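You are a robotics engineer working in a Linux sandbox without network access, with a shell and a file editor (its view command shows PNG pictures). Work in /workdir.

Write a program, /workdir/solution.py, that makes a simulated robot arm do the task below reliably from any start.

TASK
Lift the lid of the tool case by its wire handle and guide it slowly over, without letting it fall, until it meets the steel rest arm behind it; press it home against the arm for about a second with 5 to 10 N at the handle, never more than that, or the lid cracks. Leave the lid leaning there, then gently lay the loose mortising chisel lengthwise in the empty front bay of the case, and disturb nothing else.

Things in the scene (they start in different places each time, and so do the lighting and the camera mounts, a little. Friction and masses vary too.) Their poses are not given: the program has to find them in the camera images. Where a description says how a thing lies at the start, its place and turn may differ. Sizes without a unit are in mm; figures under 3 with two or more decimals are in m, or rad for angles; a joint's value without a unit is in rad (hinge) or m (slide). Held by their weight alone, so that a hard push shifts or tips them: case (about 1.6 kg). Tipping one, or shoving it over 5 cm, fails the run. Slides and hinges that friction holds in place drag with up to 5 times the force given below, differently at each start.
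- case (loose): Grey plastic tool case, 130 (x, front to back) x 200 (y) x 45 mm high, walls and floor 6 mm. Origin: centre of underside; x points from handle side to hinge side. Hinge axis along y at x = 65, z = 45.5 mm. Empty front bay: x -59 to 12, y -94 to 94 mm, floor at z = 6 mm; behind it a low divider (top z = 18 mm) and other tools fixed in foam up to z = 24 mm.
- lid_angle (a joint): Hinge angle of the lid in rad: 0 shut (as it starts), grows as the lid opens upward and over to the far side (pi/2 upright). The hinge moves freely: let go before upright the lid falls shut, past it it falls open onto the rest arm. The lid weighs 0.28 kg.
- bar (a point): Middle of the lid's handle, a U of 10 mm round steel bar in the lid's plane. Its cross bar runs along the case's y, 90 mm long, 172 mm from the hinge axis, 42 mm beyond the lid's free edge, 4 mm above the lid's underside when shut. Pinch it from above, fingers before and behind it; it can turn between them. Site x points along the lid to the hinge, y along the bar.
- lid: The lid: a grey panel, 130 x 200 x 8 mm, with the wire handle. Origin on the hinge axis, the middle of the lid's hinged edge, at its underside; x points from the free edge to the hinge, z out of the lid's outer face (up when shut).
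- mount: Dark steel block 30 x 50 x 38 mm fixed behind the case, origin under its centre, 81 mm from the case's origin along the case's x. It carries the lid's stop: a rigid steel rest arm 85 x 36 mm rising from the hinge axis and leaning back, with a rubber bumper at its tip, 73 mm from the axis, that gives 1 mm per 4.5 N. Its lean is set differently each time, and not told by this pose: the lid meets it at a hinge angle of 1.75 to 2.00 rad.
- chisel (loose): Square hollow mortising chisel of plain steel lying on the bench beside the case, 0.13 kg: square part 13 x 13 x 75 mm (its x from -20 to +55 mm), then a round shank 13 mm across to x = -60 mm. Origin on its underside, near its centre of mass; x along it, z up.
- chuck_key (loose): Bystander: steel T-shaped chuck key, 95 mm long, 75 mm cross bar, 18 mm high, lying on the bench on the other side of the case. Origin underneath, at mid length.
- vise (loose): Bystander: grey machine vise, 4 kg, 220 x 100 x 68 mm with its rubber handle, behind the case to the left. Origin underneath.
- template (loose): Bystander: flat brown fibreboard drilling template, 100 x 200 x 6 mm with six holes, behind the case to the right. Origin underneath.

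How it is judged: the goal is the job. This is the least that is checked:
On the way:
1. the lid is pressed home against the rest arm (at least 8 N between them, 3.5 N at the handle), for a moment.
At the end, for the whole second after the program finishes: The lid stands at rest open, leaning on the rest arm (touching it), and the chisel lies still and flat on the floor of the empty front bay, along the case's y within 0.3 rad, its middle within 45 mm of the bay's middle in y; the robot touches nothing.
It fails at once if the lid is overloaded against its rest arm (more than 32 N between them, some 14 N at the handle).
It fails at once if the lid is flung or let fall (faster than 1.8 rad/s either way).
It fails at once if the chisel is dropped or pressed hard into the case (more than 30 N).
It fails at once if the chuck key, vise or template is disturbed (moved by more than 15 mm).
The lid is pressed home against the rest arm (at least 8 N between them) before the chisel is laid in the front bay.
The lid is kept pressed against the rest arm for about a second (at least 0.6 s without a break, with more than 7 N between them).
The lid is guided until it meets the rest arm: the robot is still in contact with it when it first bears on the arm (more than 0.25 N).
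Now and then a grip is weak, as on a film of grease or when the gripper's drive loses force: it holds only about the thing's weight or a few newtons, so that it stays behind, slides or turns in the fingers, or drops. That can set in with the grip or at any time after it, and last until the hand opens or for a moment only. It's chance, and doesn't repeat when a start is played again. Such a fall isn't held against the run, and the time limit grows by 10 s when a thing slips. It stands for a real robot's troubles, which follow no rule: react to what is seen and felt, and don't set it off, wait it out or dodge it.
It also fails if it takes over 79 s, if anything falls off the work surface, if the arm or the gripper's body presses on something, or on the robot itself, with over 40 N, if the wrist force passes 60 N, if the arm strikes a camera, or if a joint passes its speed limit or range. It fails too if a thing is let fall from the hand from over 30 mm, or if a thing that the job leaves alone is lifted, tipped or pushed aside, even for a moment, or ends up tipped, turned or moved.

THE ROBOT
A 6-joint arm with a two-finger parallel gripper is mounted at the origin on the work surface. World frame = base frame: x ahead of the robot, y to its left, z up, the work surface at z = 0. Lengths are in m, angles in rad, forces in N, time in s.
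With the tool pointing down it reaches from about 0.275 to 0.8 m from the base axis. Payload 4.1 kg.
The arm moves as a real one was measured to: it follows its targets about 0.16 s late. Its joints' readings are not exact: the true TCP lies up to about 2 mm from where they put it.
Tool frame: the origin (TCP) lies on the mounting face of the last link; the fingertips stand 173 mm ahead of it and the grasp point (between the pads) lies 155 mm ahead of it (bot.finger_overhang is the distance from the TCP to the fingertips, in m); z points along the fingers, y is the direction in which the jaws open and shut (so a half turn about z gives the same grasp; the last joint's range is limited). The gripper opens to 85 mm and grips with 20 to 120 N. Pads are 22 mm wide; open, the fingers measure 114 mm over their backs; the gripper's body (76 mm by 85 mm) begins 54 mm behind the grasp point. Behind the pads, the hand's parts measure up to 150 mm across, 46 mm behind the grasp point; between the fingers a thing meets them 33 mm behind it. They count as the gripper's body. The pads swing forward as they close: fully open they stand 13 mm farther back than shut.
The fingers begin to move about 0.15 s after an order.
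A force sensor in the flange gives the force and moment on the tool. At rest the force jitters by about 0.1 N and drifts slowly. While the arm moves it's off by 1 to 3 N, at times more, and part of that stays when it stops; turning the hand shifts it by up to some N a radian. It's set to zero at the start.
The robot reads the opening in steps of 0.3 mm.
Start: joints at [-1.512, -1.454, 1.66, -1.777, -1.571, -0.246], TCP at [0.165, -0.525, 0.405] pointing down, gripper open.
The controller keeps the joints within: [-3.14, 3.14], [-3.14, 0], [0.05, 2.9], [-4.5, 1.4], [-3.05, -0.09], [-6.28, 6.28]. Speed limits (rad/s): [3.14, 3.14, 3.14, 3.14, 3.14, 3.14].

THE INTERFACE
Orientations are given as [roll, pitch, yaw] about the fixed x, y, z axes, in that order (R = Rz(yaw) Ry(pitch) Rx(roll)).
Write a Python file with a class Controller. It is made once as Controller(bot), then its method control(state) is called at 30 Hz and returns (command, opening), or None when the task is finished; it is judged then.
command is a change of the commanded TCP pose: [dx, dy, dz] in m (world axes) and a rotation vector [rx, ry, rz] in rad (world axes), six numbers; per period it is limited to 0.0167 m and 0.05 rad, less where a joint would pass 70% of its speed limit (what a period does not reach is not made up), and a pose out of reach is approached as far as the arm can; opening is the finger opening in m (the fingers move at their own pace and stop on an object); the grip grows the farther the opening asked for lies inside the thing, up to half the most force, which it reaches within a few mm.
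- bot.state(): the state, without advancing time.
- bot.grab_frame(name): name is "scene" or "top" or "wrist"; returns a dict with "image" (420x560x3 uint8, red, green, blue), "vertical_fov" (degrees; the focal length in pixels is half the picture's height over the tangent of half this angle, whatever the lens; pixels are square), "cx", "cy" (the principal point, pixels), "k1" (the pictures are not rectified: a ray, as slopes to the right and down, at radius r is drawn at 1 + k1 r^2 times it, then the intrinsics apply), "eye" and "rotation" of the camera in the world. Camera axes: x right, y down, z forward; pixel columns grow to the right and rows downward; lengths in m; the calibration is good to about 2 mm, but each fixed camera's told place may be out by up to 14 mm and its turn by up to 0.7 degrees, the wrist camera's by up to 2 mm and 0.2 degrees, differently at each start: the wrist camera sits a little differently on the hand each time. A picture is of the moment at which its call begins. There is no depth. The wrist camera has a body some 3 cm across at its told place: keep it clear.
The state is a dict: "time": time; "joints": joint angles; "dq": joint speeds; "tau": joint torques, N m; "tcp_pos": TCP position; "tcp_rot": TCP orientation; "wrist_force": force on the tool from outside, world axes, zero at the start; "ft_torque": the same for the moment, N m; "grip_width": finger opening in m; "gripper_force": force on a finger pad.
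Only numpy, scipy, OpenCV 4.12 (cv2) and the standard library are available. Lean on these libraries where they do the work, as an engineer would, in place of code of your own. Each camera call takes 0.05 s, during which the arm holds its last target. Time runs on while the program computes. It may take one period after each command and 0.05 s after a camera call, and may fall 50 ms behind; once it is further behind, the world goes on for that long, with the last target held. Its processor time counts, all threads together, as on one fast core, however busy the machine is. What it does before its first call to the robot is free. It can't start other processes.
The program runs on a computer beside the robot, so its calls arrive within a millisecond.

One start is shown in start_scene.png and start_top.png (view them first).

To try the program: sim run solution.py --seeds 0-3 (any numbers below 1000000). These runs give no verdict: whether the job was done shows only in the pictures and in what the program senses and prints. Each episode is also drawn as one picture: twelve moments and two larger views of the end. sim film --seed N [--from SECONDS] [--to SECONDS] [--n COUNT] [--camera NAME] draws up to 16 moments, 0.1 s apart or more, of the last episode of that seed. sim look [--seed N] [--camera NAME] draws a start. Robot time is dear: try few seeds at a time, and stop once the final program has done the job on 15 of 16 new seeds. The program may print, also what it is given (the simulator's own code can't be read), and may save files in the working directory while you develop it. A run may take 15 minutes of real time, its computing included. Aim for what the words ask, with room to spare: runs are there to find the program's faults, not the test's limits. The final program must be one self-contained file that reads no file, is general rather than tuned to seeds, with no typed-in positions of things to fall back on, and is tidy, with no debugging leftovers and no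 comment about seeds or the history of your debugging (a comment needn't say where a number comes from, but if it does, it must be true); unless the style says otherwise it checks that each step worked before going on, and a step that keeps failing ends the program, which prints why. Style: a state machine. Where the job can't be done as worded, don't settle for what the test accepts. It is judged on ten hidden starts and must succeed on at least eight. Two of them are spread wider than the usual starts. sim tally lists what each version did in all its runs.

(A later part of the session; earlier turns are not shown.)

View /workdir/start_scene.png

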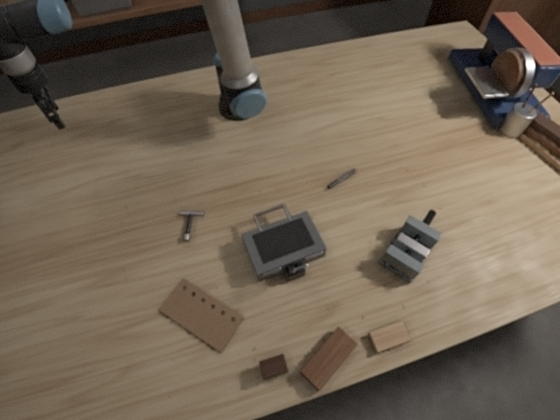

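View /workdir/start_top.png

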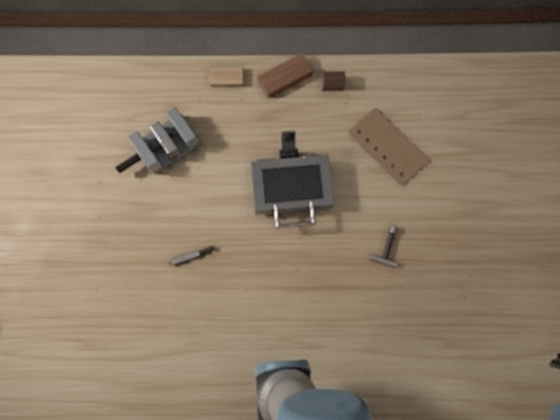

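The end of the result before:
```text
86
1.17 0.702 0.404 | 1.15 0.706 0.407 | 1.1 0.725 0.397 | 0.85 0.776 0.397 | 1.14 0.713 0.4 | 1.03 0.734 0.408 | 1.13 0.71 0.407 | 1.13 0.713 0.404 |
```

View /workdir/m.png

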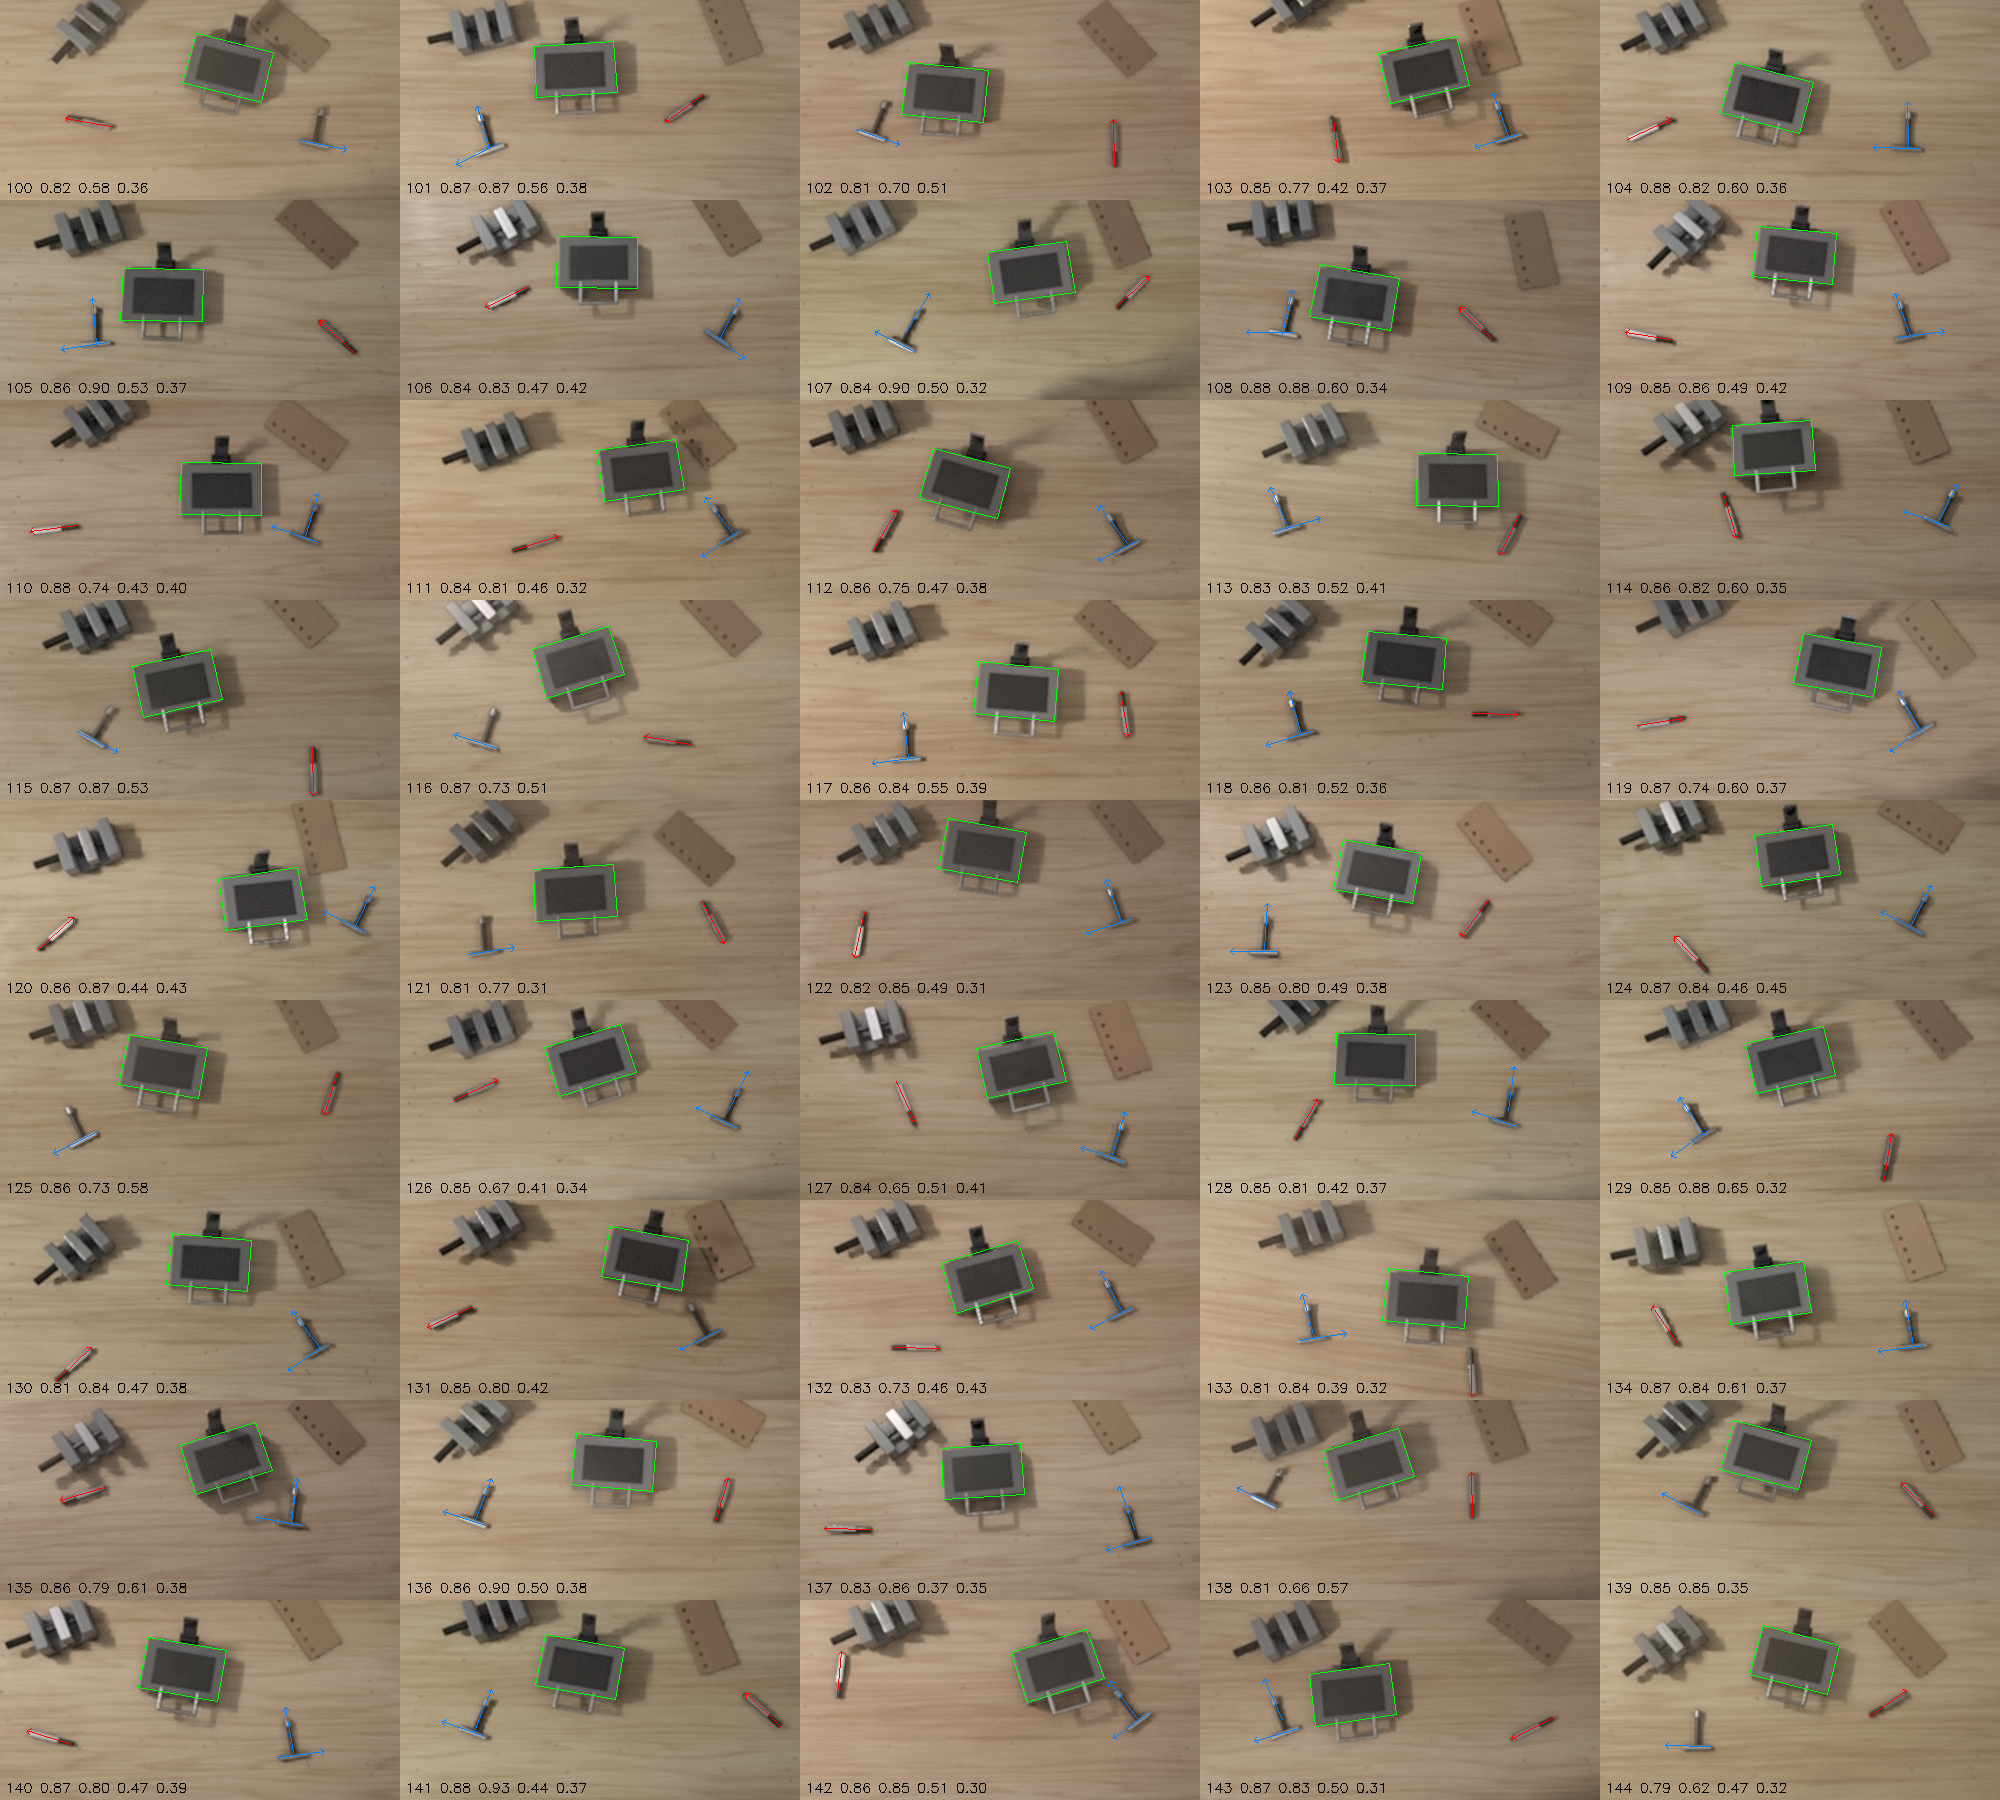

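```bash
cd /workdir; sim run solution.py --seeds 135,113,114,100,142,133,122,144
```

```text
seed 135: ran (42.58 s, 0.38 s of it while the program computed)
  peaks (forces smoothed over 0.04 s; joint_speed as a share of its limit): {'wrist_N': 8.83, 'joint_speed': 0.4}
  printed:
    Pressed with 5.3 N for 1.0 s, bearing down with 6.9 N.
    Done: the lid leans on the rest arm and the chisel lies in the front bay.
seed 113: ran (40.16 s, 0.21 s of it while the program computed)
  peaks (forces smoothed over 0.04 s; joint_speed as a share of its limit): {'wrist_N': 8.66, 'joint_speed': 0.47}
  printed:
    Pressed with 5.4 N for 1.0 s, bearing down with 7.3 N.
    Done: the lid leans on the rest arm and the chisel lies in the front bay.
seed 114: ran (44.47 s, 0.32 s of it while the program computed)
  peaks (forces smoothed over 0.04 s; joint_speed as a share of its limit): {'wrist_N': 8.71, 'joint_speed': 0.47}
  printed:
    Pressed with 5.4 N for 1.0 s, bearing down with 6.9 N.
    Done: the lid leans on the rest arm and the chisel lies in the front bay.
seed 100: ran (49.33 s, 0.33 s of it while the program computed)
  peaks (forces smoothed over 0.04 s; joint_speed as a share of its limit): {'wrist_N': 8.94, 'joint_speed': 0.43}
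  printed:
    Pressed with 5.4 N for 1.0 s, bearing down with 7.1 N.
    31.2 s, carry_chisel: the grip on the chisel gave way; going on with set_chisel_aside.
    Done: the lid leans on the rest arm and the chisel lies in the front bay.
seed 142: ran (46.58 s, 0.31 s of it while the program computed)
  peaks (forces smoothed over 0.04 s; joint_speed as a share of its limit): {'wrist_N': 9.41, 'joint_speed': 0.36}
  printed:
    Pressed with 5.4 N for 1.0 s, bearing down with 7.2 N.
    Done: the lid leans on the rest arm and the chisel lies in the front bay.
seed 133: ran (43.0 s, 0.33 s of it while the program computed)
  peaks (forces smoothed over 0.04 s; joint_speed as a share of its limit): {'wrist_N': 9.37, 'joint_speed': 0.38}
  printed:
    Pressed with 5.4 N for 1.0 s, bearing down with 7.2 N.
    Done: the lid leans on the rest arm and the chisel lies in the front bay.
seed 122: ran (43.93 s, 0.35 s of it while the program computed)
  peaks (forces smoothed over 0.04 s; joint_speed as a share of its limit): {'wrist_N': 8.72, 'joint_speed': 0.53}
  printed:
    Pressed with 5.4 N for 1.0 s, bearing down with 7.0 N.
    Done: the lid leans on the rest arm and the chisel lies in the front bay.
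seed 144: ran (42.18 s, 0.37 s of it while the program computed)
  peaks (forces smoothed over 0.04 s; joint_speed as a share of its limit): {'wrist_N': 7.92, 'joint_speed': 0.54}
  printed:
    Pressed with 5.4 N for 1.0 s, bearing down with 7.2 N.
    Done: the lid leans on the rest arm and the chisel lies in the front bay.
seed 100 drawn, picture: /workdir/pics/film_32_100.png
seed 113 drawn, picture: /workdir/pics/film_32_113.png
seed 114 drawn, picture: /workdir/pics/film_32_114.png
seed 122 drawn, picture: /workdir/pics/film_32_122.png
seed 133 drawn, picture: /workdir/pics/film_32_133.png
seed 135 drawn, picture: /workdir/pics/film_32_135.png
seed 142 drawn, picture: /workdir/pics/film_32_142.png
seed 144 drawn, picture: /workdir/pics/film_32_144.png
8 run
```

```bash
cd /workdir; sim run solution.py --seeds 5000-5007; python3 - <<'E'
import cv2,glob,numpy as np
for name,pat in(('m.png','pics/film_32_*.png'),('m2.png','pics/film_*_500?.png')):
    T=[]
    for f in sorted(glob.glob(pat)):
        im=cv2.imread(f); a=np.vstack([im[:225,:300],im[450:675,900:]]); t=np.hstack([a,im[675:1125,:600]]); cv2.putText(t,f.split('_')[-1],(700,30),0,.8,(0,0,255),2); T.append(t)
    cv2.imwrite(name,np.vstack([np.hstack(T[i:i+2]) for i in range(0,8,2)]))
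E
```

View /workdir/m.png

View /workdir/m2.png

```text
seed 5000: ran (42.78 s, 0.33 s of it while the program computed)
  peaks (forces smoothed over 0.04 s; joint_speed as a share of its limit): {'wrist_N': 8.35, 'joint_speed': 0.44}
  printed:
    Pressed with 5.3 N for 1.0 s, bearing down with 6.9 N.
    Done: the lid leans on the rest arm and the chisel lies in the front bay.
seed 5001: ran (40.51 s, 0.28 s of it while the program computed)
  peaks (forces smoothed over 0.04 s; joint_speed as a share of its limit): {'wrist_N': 9.25, 'joint_speed': 0.4}
  printed:
    Pressed with 5.3 N for 1.0 s, bearing down with 6.9 N.
    Done: the lid leans on the rest arm and the chisel lies in the front bay.
seed 5002: ran (43.81 s, 0.39 s of it while the program computed)
  peaks (forces smoothed over 0.04 s; joint_speed as a share of its limit): {'wrist_N': 8.52, 'joint_speed': 0.44}
  printed:
    Pressed with 5.4 N for 1.0 s, bearing down with 6.9 N.
    Done: the lid leans on the rest arm and the chisel lies in the front bay.
seed 5003: ran (41.44 s, 0.41 s of it while the program computed)
  peaks (forces smoothed over 0.04 s; joint_speed as a share of its limit): {'wrist_N': 9.36, 'joint_speed': 0.46}
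  printed:
    Pressed with 5.3 N for 1.0 s, bearing down with 7.3 N.
    Done: the lid leans on the rest arm and the chisel lies in the front bay.
seed 5004: ran (40.22 s, 0.32 s of it while the program computed)
  peaks (forces smoothed over 0.04 s; joint_speed as a share of its limit): {'wrist_N': 8.62, 'joint_speed': 0.37}
  printed:
    Pressed with 5.4 N for 1.0 s, bearing down with 7.2 N.
    Done: the lid leans on the rest arm and the chisel lies in the front bay.
seed 5005: ran (41.98 s, 0.34 s of it while the program computed)
  peaks (forces smoothed over 0.04 s; joint_speed as a share of its limit): {'wrist_N': 8.77, 'joint_speed': 0.45}
  printed:
    Pressed with 5.3 N for 1.0 s, bearing down with 7.1 N.
    Done: the lid leans on the rest arm and the chisel lies in the front bay.
seed 5006: ran (41.18 s, 0.38 s of it while the program computed)
  peaks (forces smoothed over 0.04 s; joint_speed as a share of its limit): {'wrist_N': 8.4, 'joint_speed': 0.5}
  printed:
    Pressed with 5.4 N for 1.0 s, bearing down with 7.1 N.
    Done: the lid leans on the rest arm and the chisel lies in the front bay.
seed 5007: ran (43.79 s, 0.39 s of it while the program computed)
  peaks (forces smoothed over 0.04 s; joint_speed as a share of its limit): {'wrist_N': 9.07, 'joint_speed': 0.44}
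  printed:
    Pressed with 5.3 N for 1.0 s, bearing down with 6.8 N.
    Done: the lid leans on the rest arm and the chisel lies in the front bay.
seed 5000 drawn, picture: /workdir/pics/film_40_5000.png
seed 5001 drawn, picture: /workdir/pics/film_40_5001.png
seed 5002 drawn, picture: /workdir/pics/film_40_5002.png
seed 5003 drawn, picture: /workdir/pics/film_40_5003.png
seed 5004 drawn, picture: /workdir/pics/film_40_5004.png
seed 5005 drawn, picture: /workdir/pics/film_40_5005.png
seed 5006 drawn, picture: /workdir/pics/film_40_5006.png
seed 5007 drawn, picture: /workdir/pics/film_40_5007.png
8 run
```

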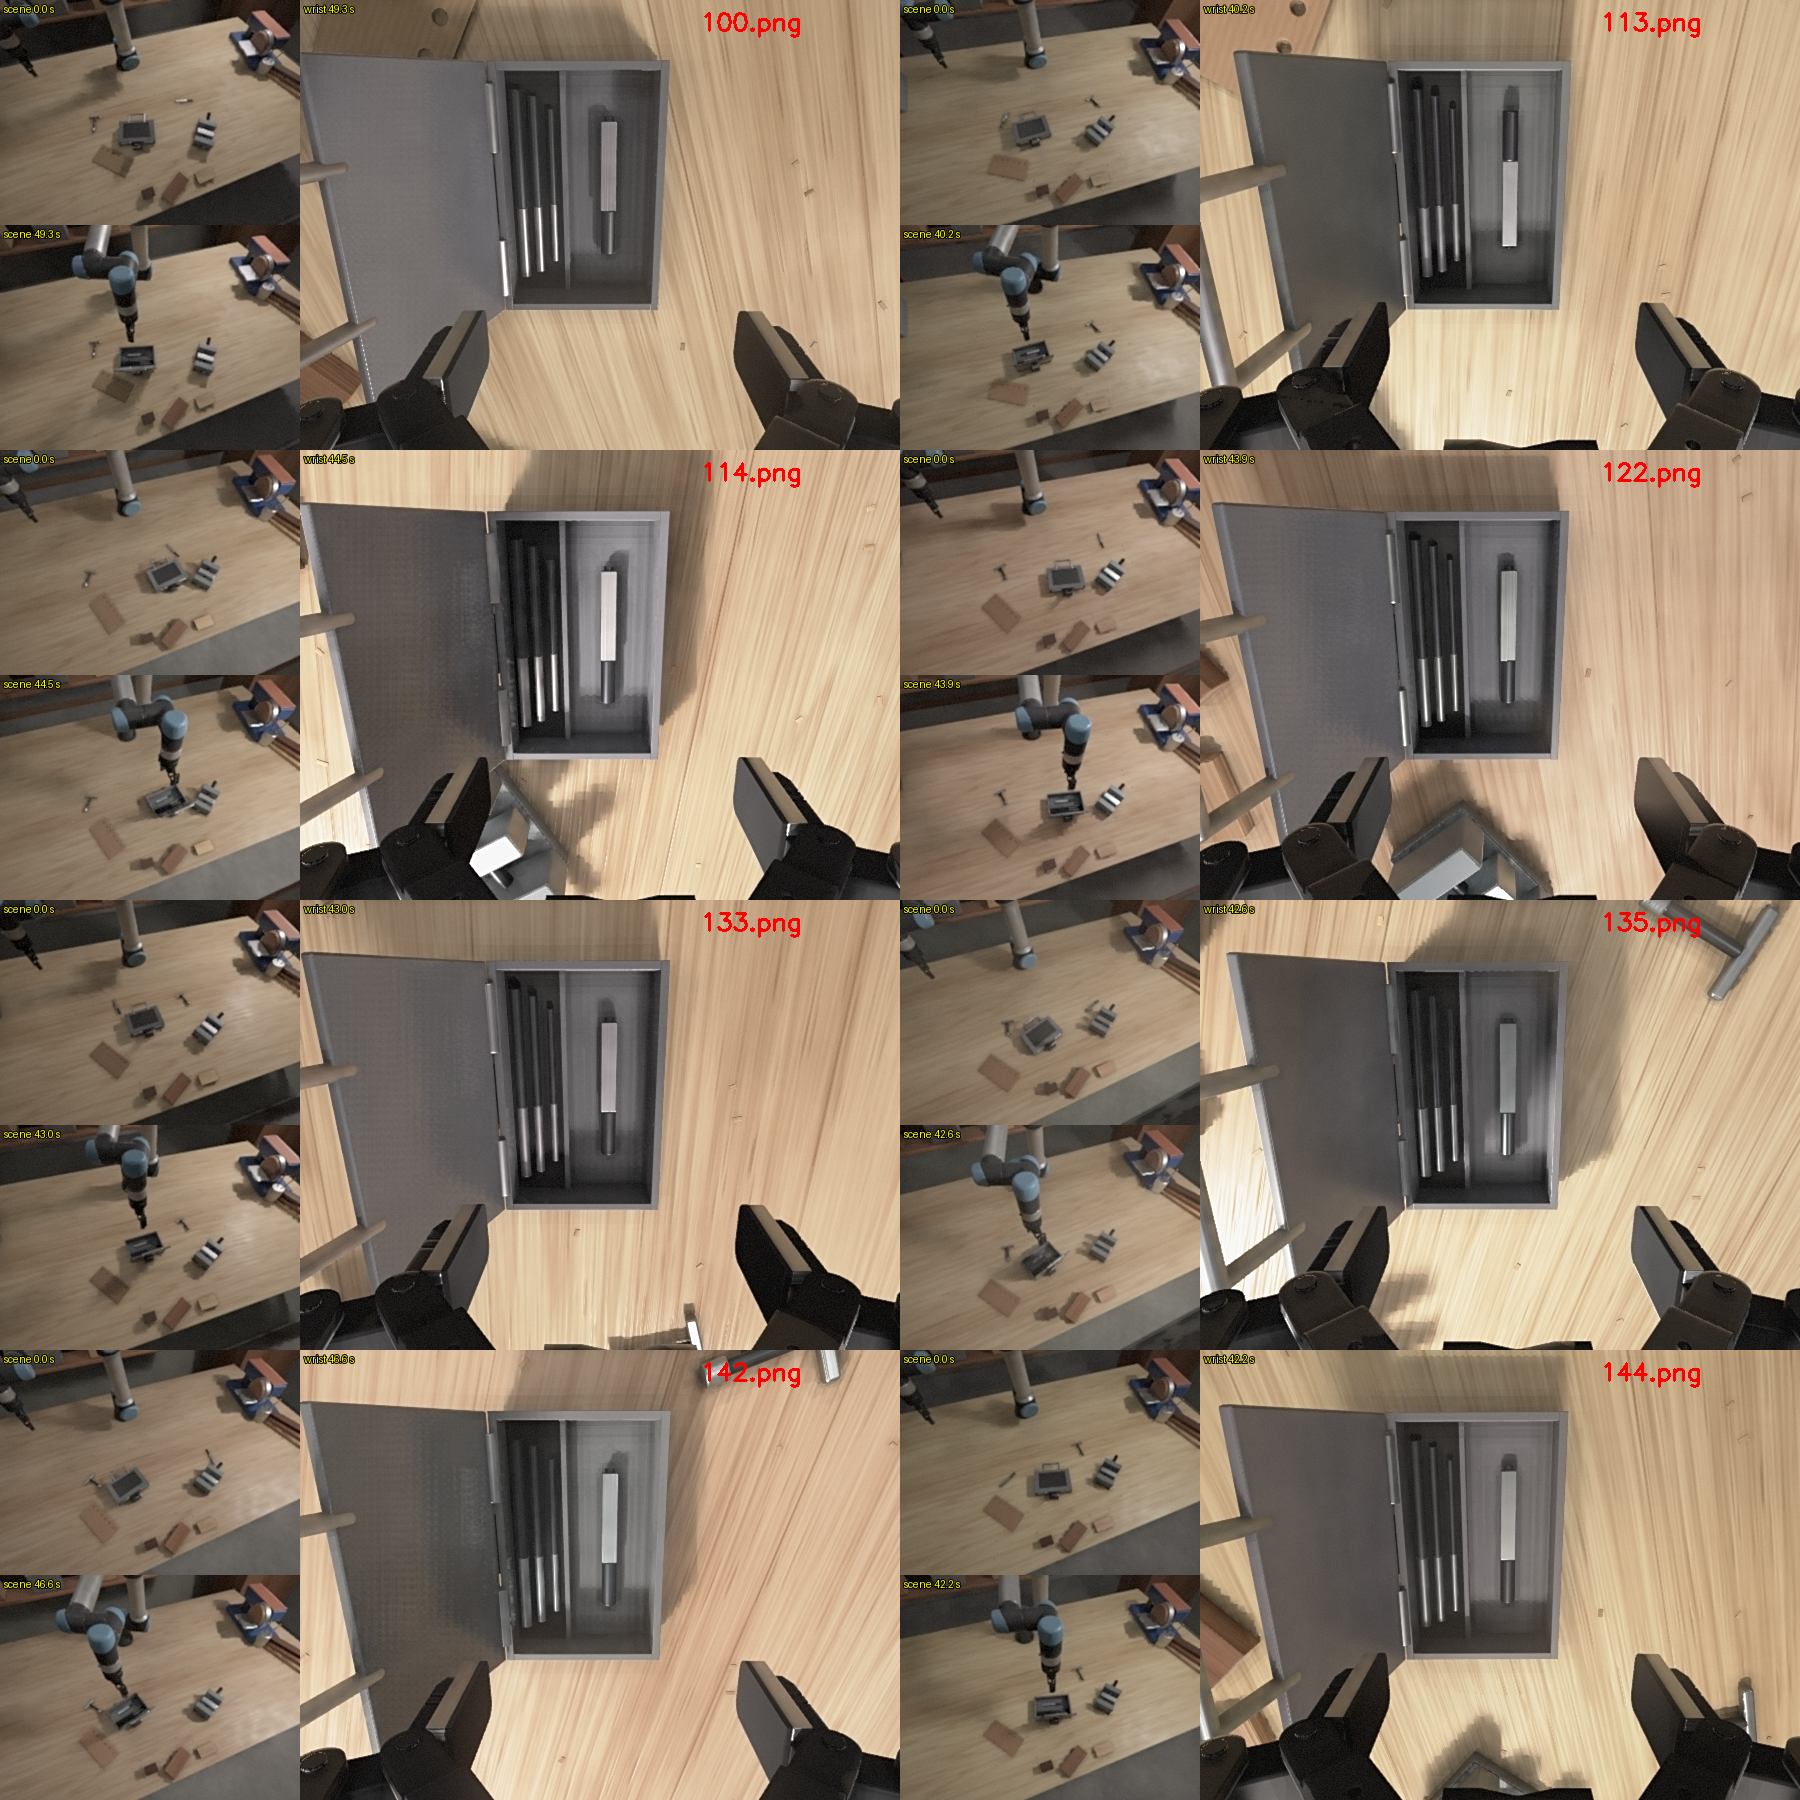

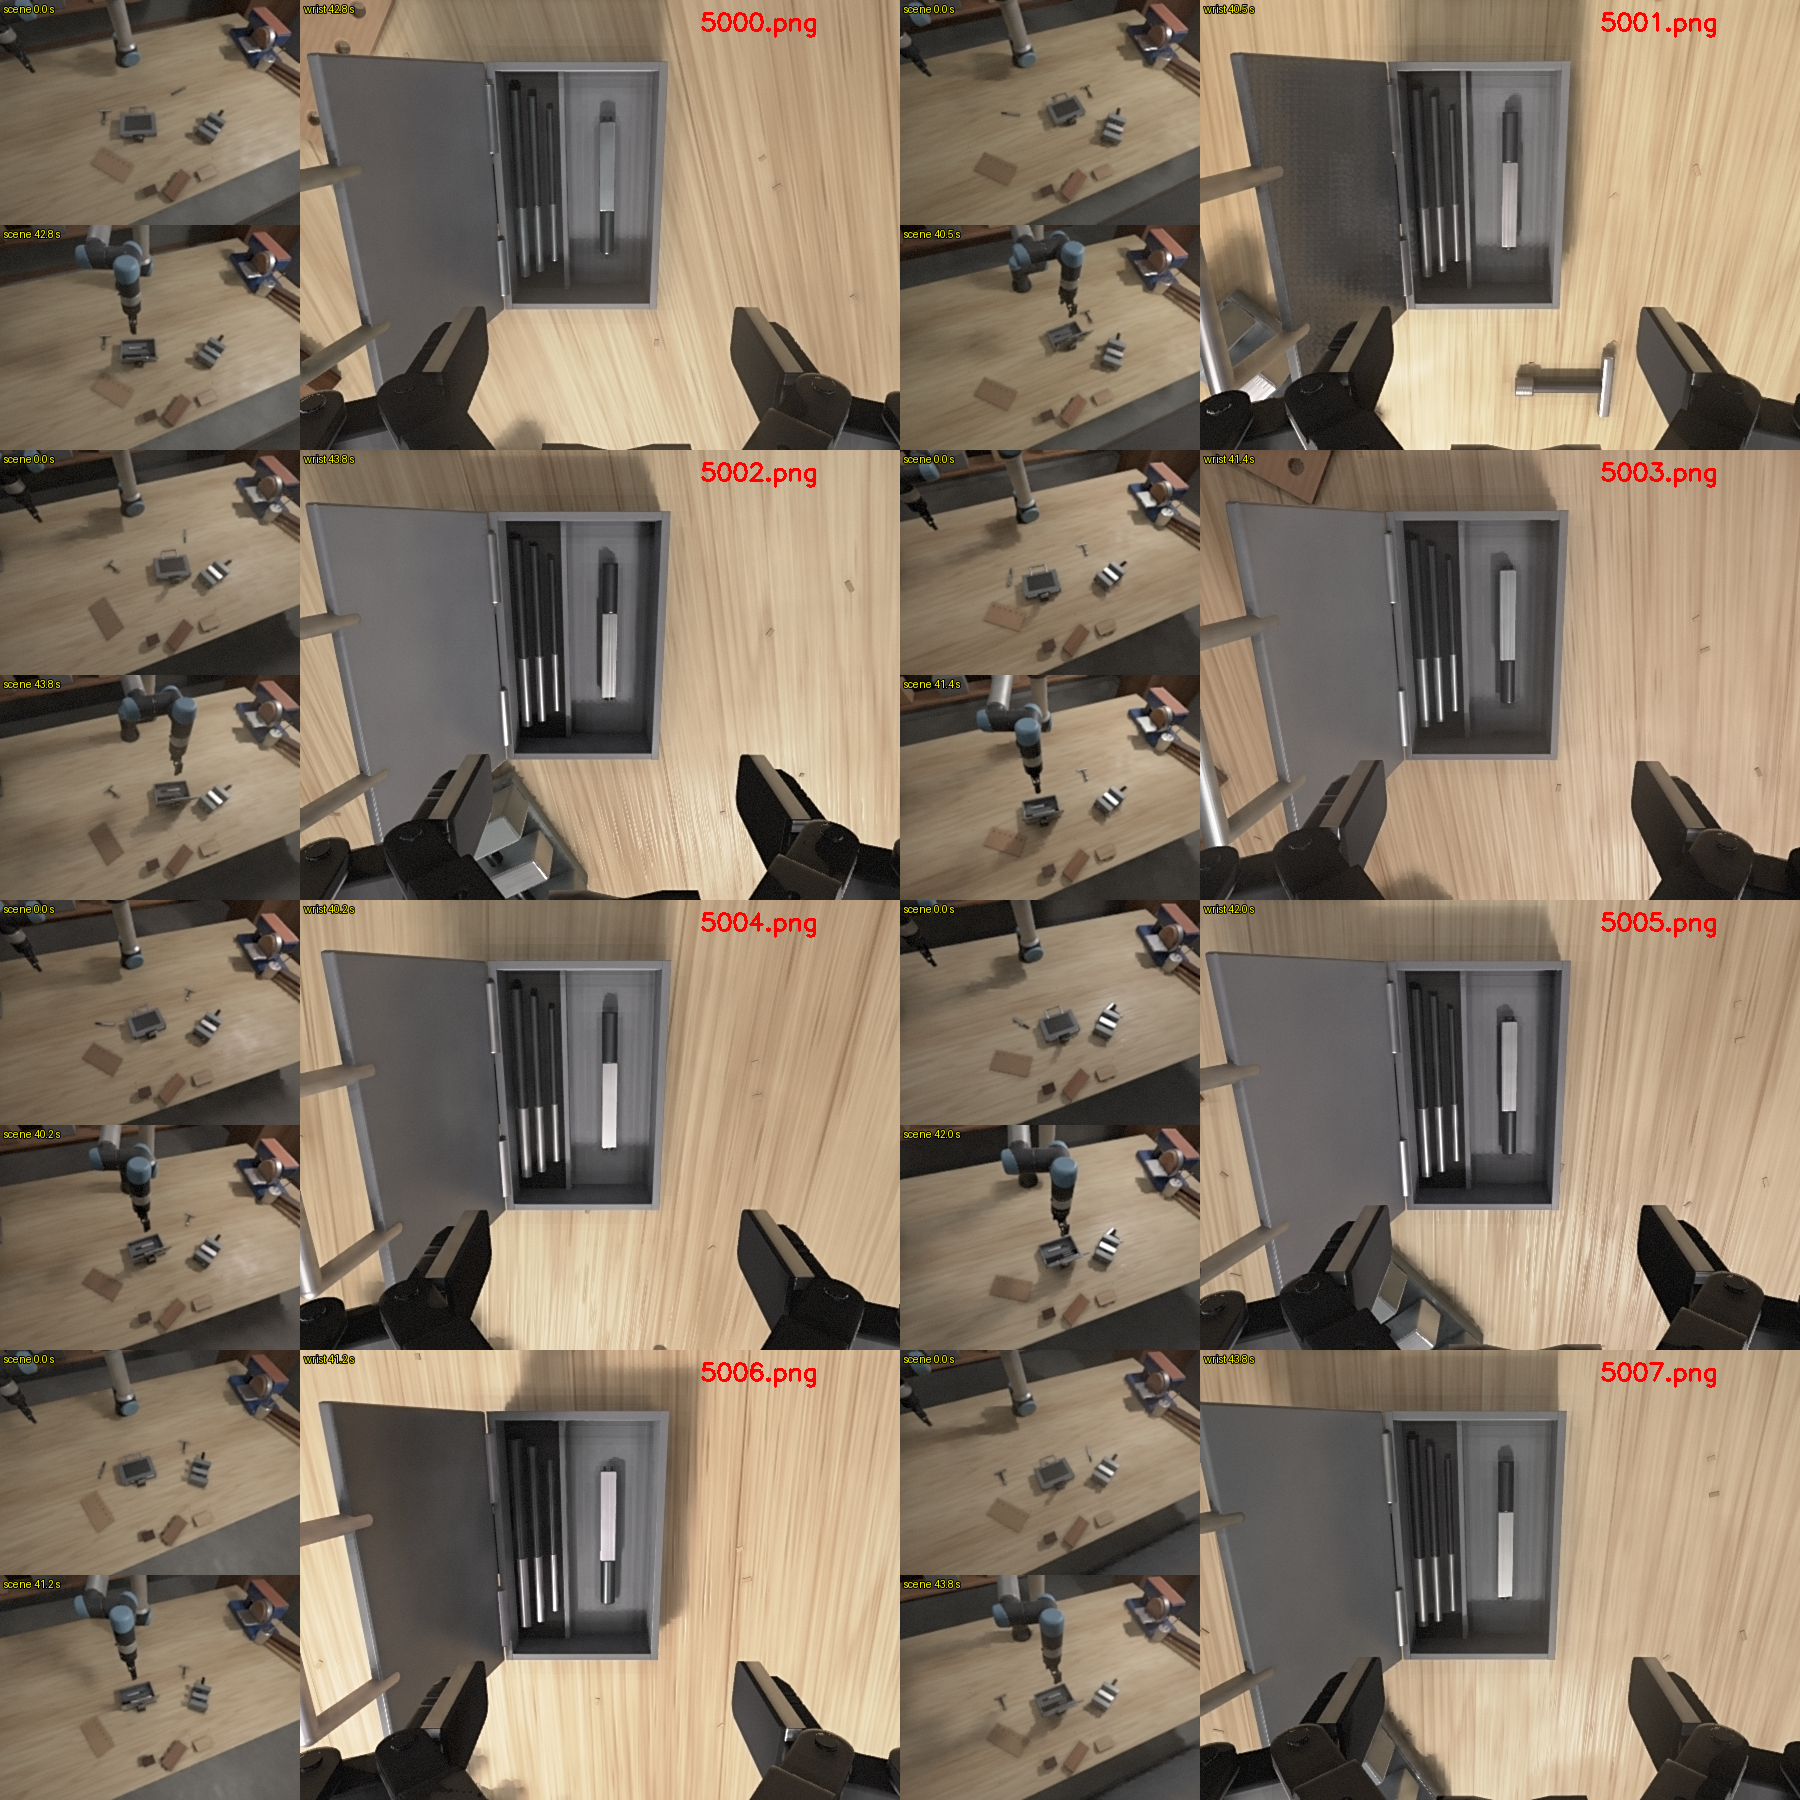

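```bash
cd /workdir; sim film --seed 100 --from 30.4 --to 32.6 --n 12 --camera wrist; sim tally; python3 - <<'E'
import ast,re
s=open('solution.py').read(); t=ast.parse(s)
names=[x.id for n in t.body if isinstance(n,ast.Assign) for x in ast.walk(n.targets[0]) if isinstance(x,ast.Name)]+[n.name for n in ast.walk(t) if isinstance(n,ast.FunctionDef)]
print('unused',[n for n in names if len(re.findall(r'\b'+n+r'\b',s))<2], 'longest',max(map(len,s.splitlines())), 'lines',s.count('\n'))
E
grep -n -i "seed\|debug\|open(" solution.py
```

```text
picture: /workdir/pics/part_2_100.png
version 1, probe.py: 1 runs, on seeds 0; peak wrist force 0 N, highest fall 0 mm, largest shift of a thing to be left alone 0 mm
version 2, probe.py: 3 runs, on seeds 0-2; peak wrist force 2 N, highest fall 0 mm, largest shift of a thing to be left alone 0 mm
version 3, dev.py: 2 runs, on seeds 0-1; peak wrist force 10 N, highest fall 0 mm, largest shift of a thing to be left alone 0 mm
version 4, dev.py: 2 runs, on seeds 0-1; peak wrist force 10 N, highest fall 0 mm, largest shift of a thing to be left alone 0 mm
version 5, dev.py: 4 runs, on seeds 2-5; peak wrist force 13 N, highest fall 0 mm, largest shift of a thing to be left alone 0 mm
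version 6, dev.py: 4 runs, on seeds 1-4; peak wrist force 9 N, highest fall 0 mm, largest shift of a thing to be left alone 0 mm
version 7, devA.py: 1 runs, on seeds 8; peak wrist force 9 N, highest fall 0 mm, largest shift of a thing to be left alone 0 mm
version 8, devB.py: 1 runs, on seeds 9; peak wrist force 9 N, highest fall 0 mm, largest shift of a thing to be left alone 0 mm
version 9, devB.py: 1 runs, on seeds 9; peak wrist force 9 N, highest fall 0 mm, largest shift of a thing to be left alone 0 mm
version 10, devB.py: 1 runs, on seeds 23; peak wrist force 9 N, highest fall 0 mm, largest shift of a thing to be left alone 0 mm
version 11, dev.py: 4 runs, on seeds 13,17,22,33; peak wrist force 10 N, highest fall 0 mm, largest shift of a thing to be left alone 0 mm
version 12, solution.py as it stands: 16 runs, on seeds 100,113-114,122,133,135,142,144,5000-5007; peak wrist force 9 N, highest fall 0 mm, largest shift of a thing to be left alone 0 mm
unused [] longest 120 lines 794
262:def lid_open(view, case, angle):
687:        if case.score < 0.45 or not lid_open(view, case, self.angle):
784:        if not lid_open(view, self.case, self.angle):
```

View /workdir/pics/part_2_100.png

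```bash
cd /workdir; mkdir -p dev && mv ctl.py dev*.py exp.py inj?.py p2.py pl.py plot.py probe.py t?.py vis*.py m.png m2.png d dev/ ; rm -rf __pycache__; ls
```

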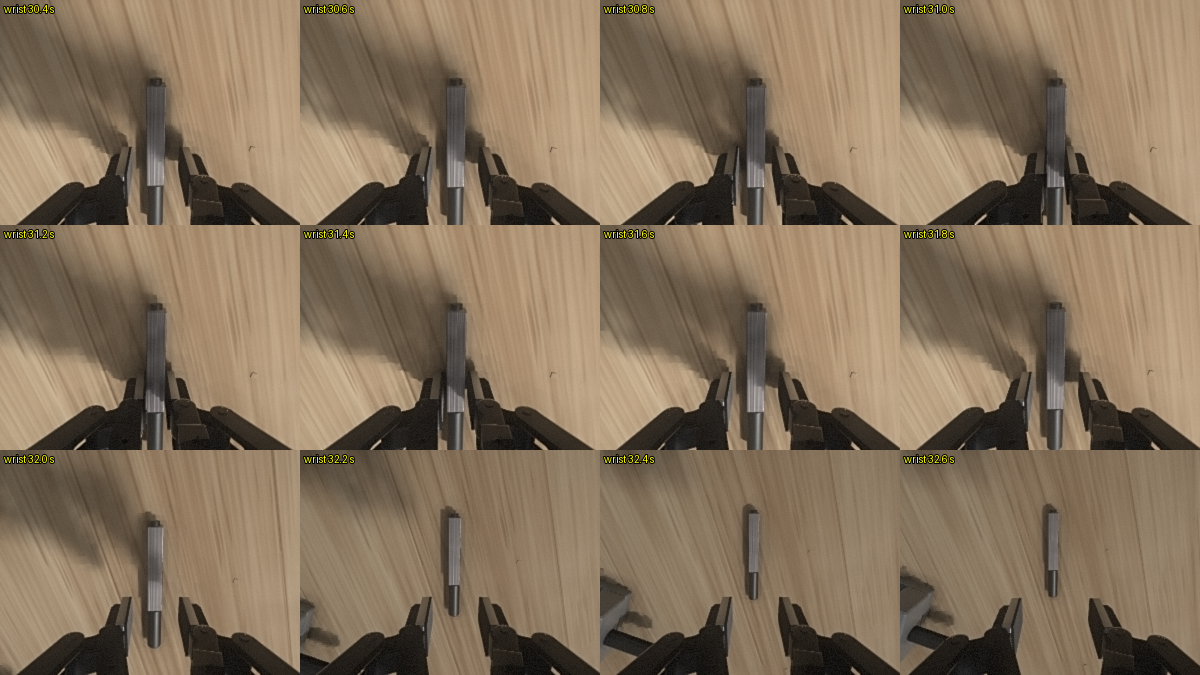

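```text
dev
pics
solution.py
start_scene.png
start_top.png
```

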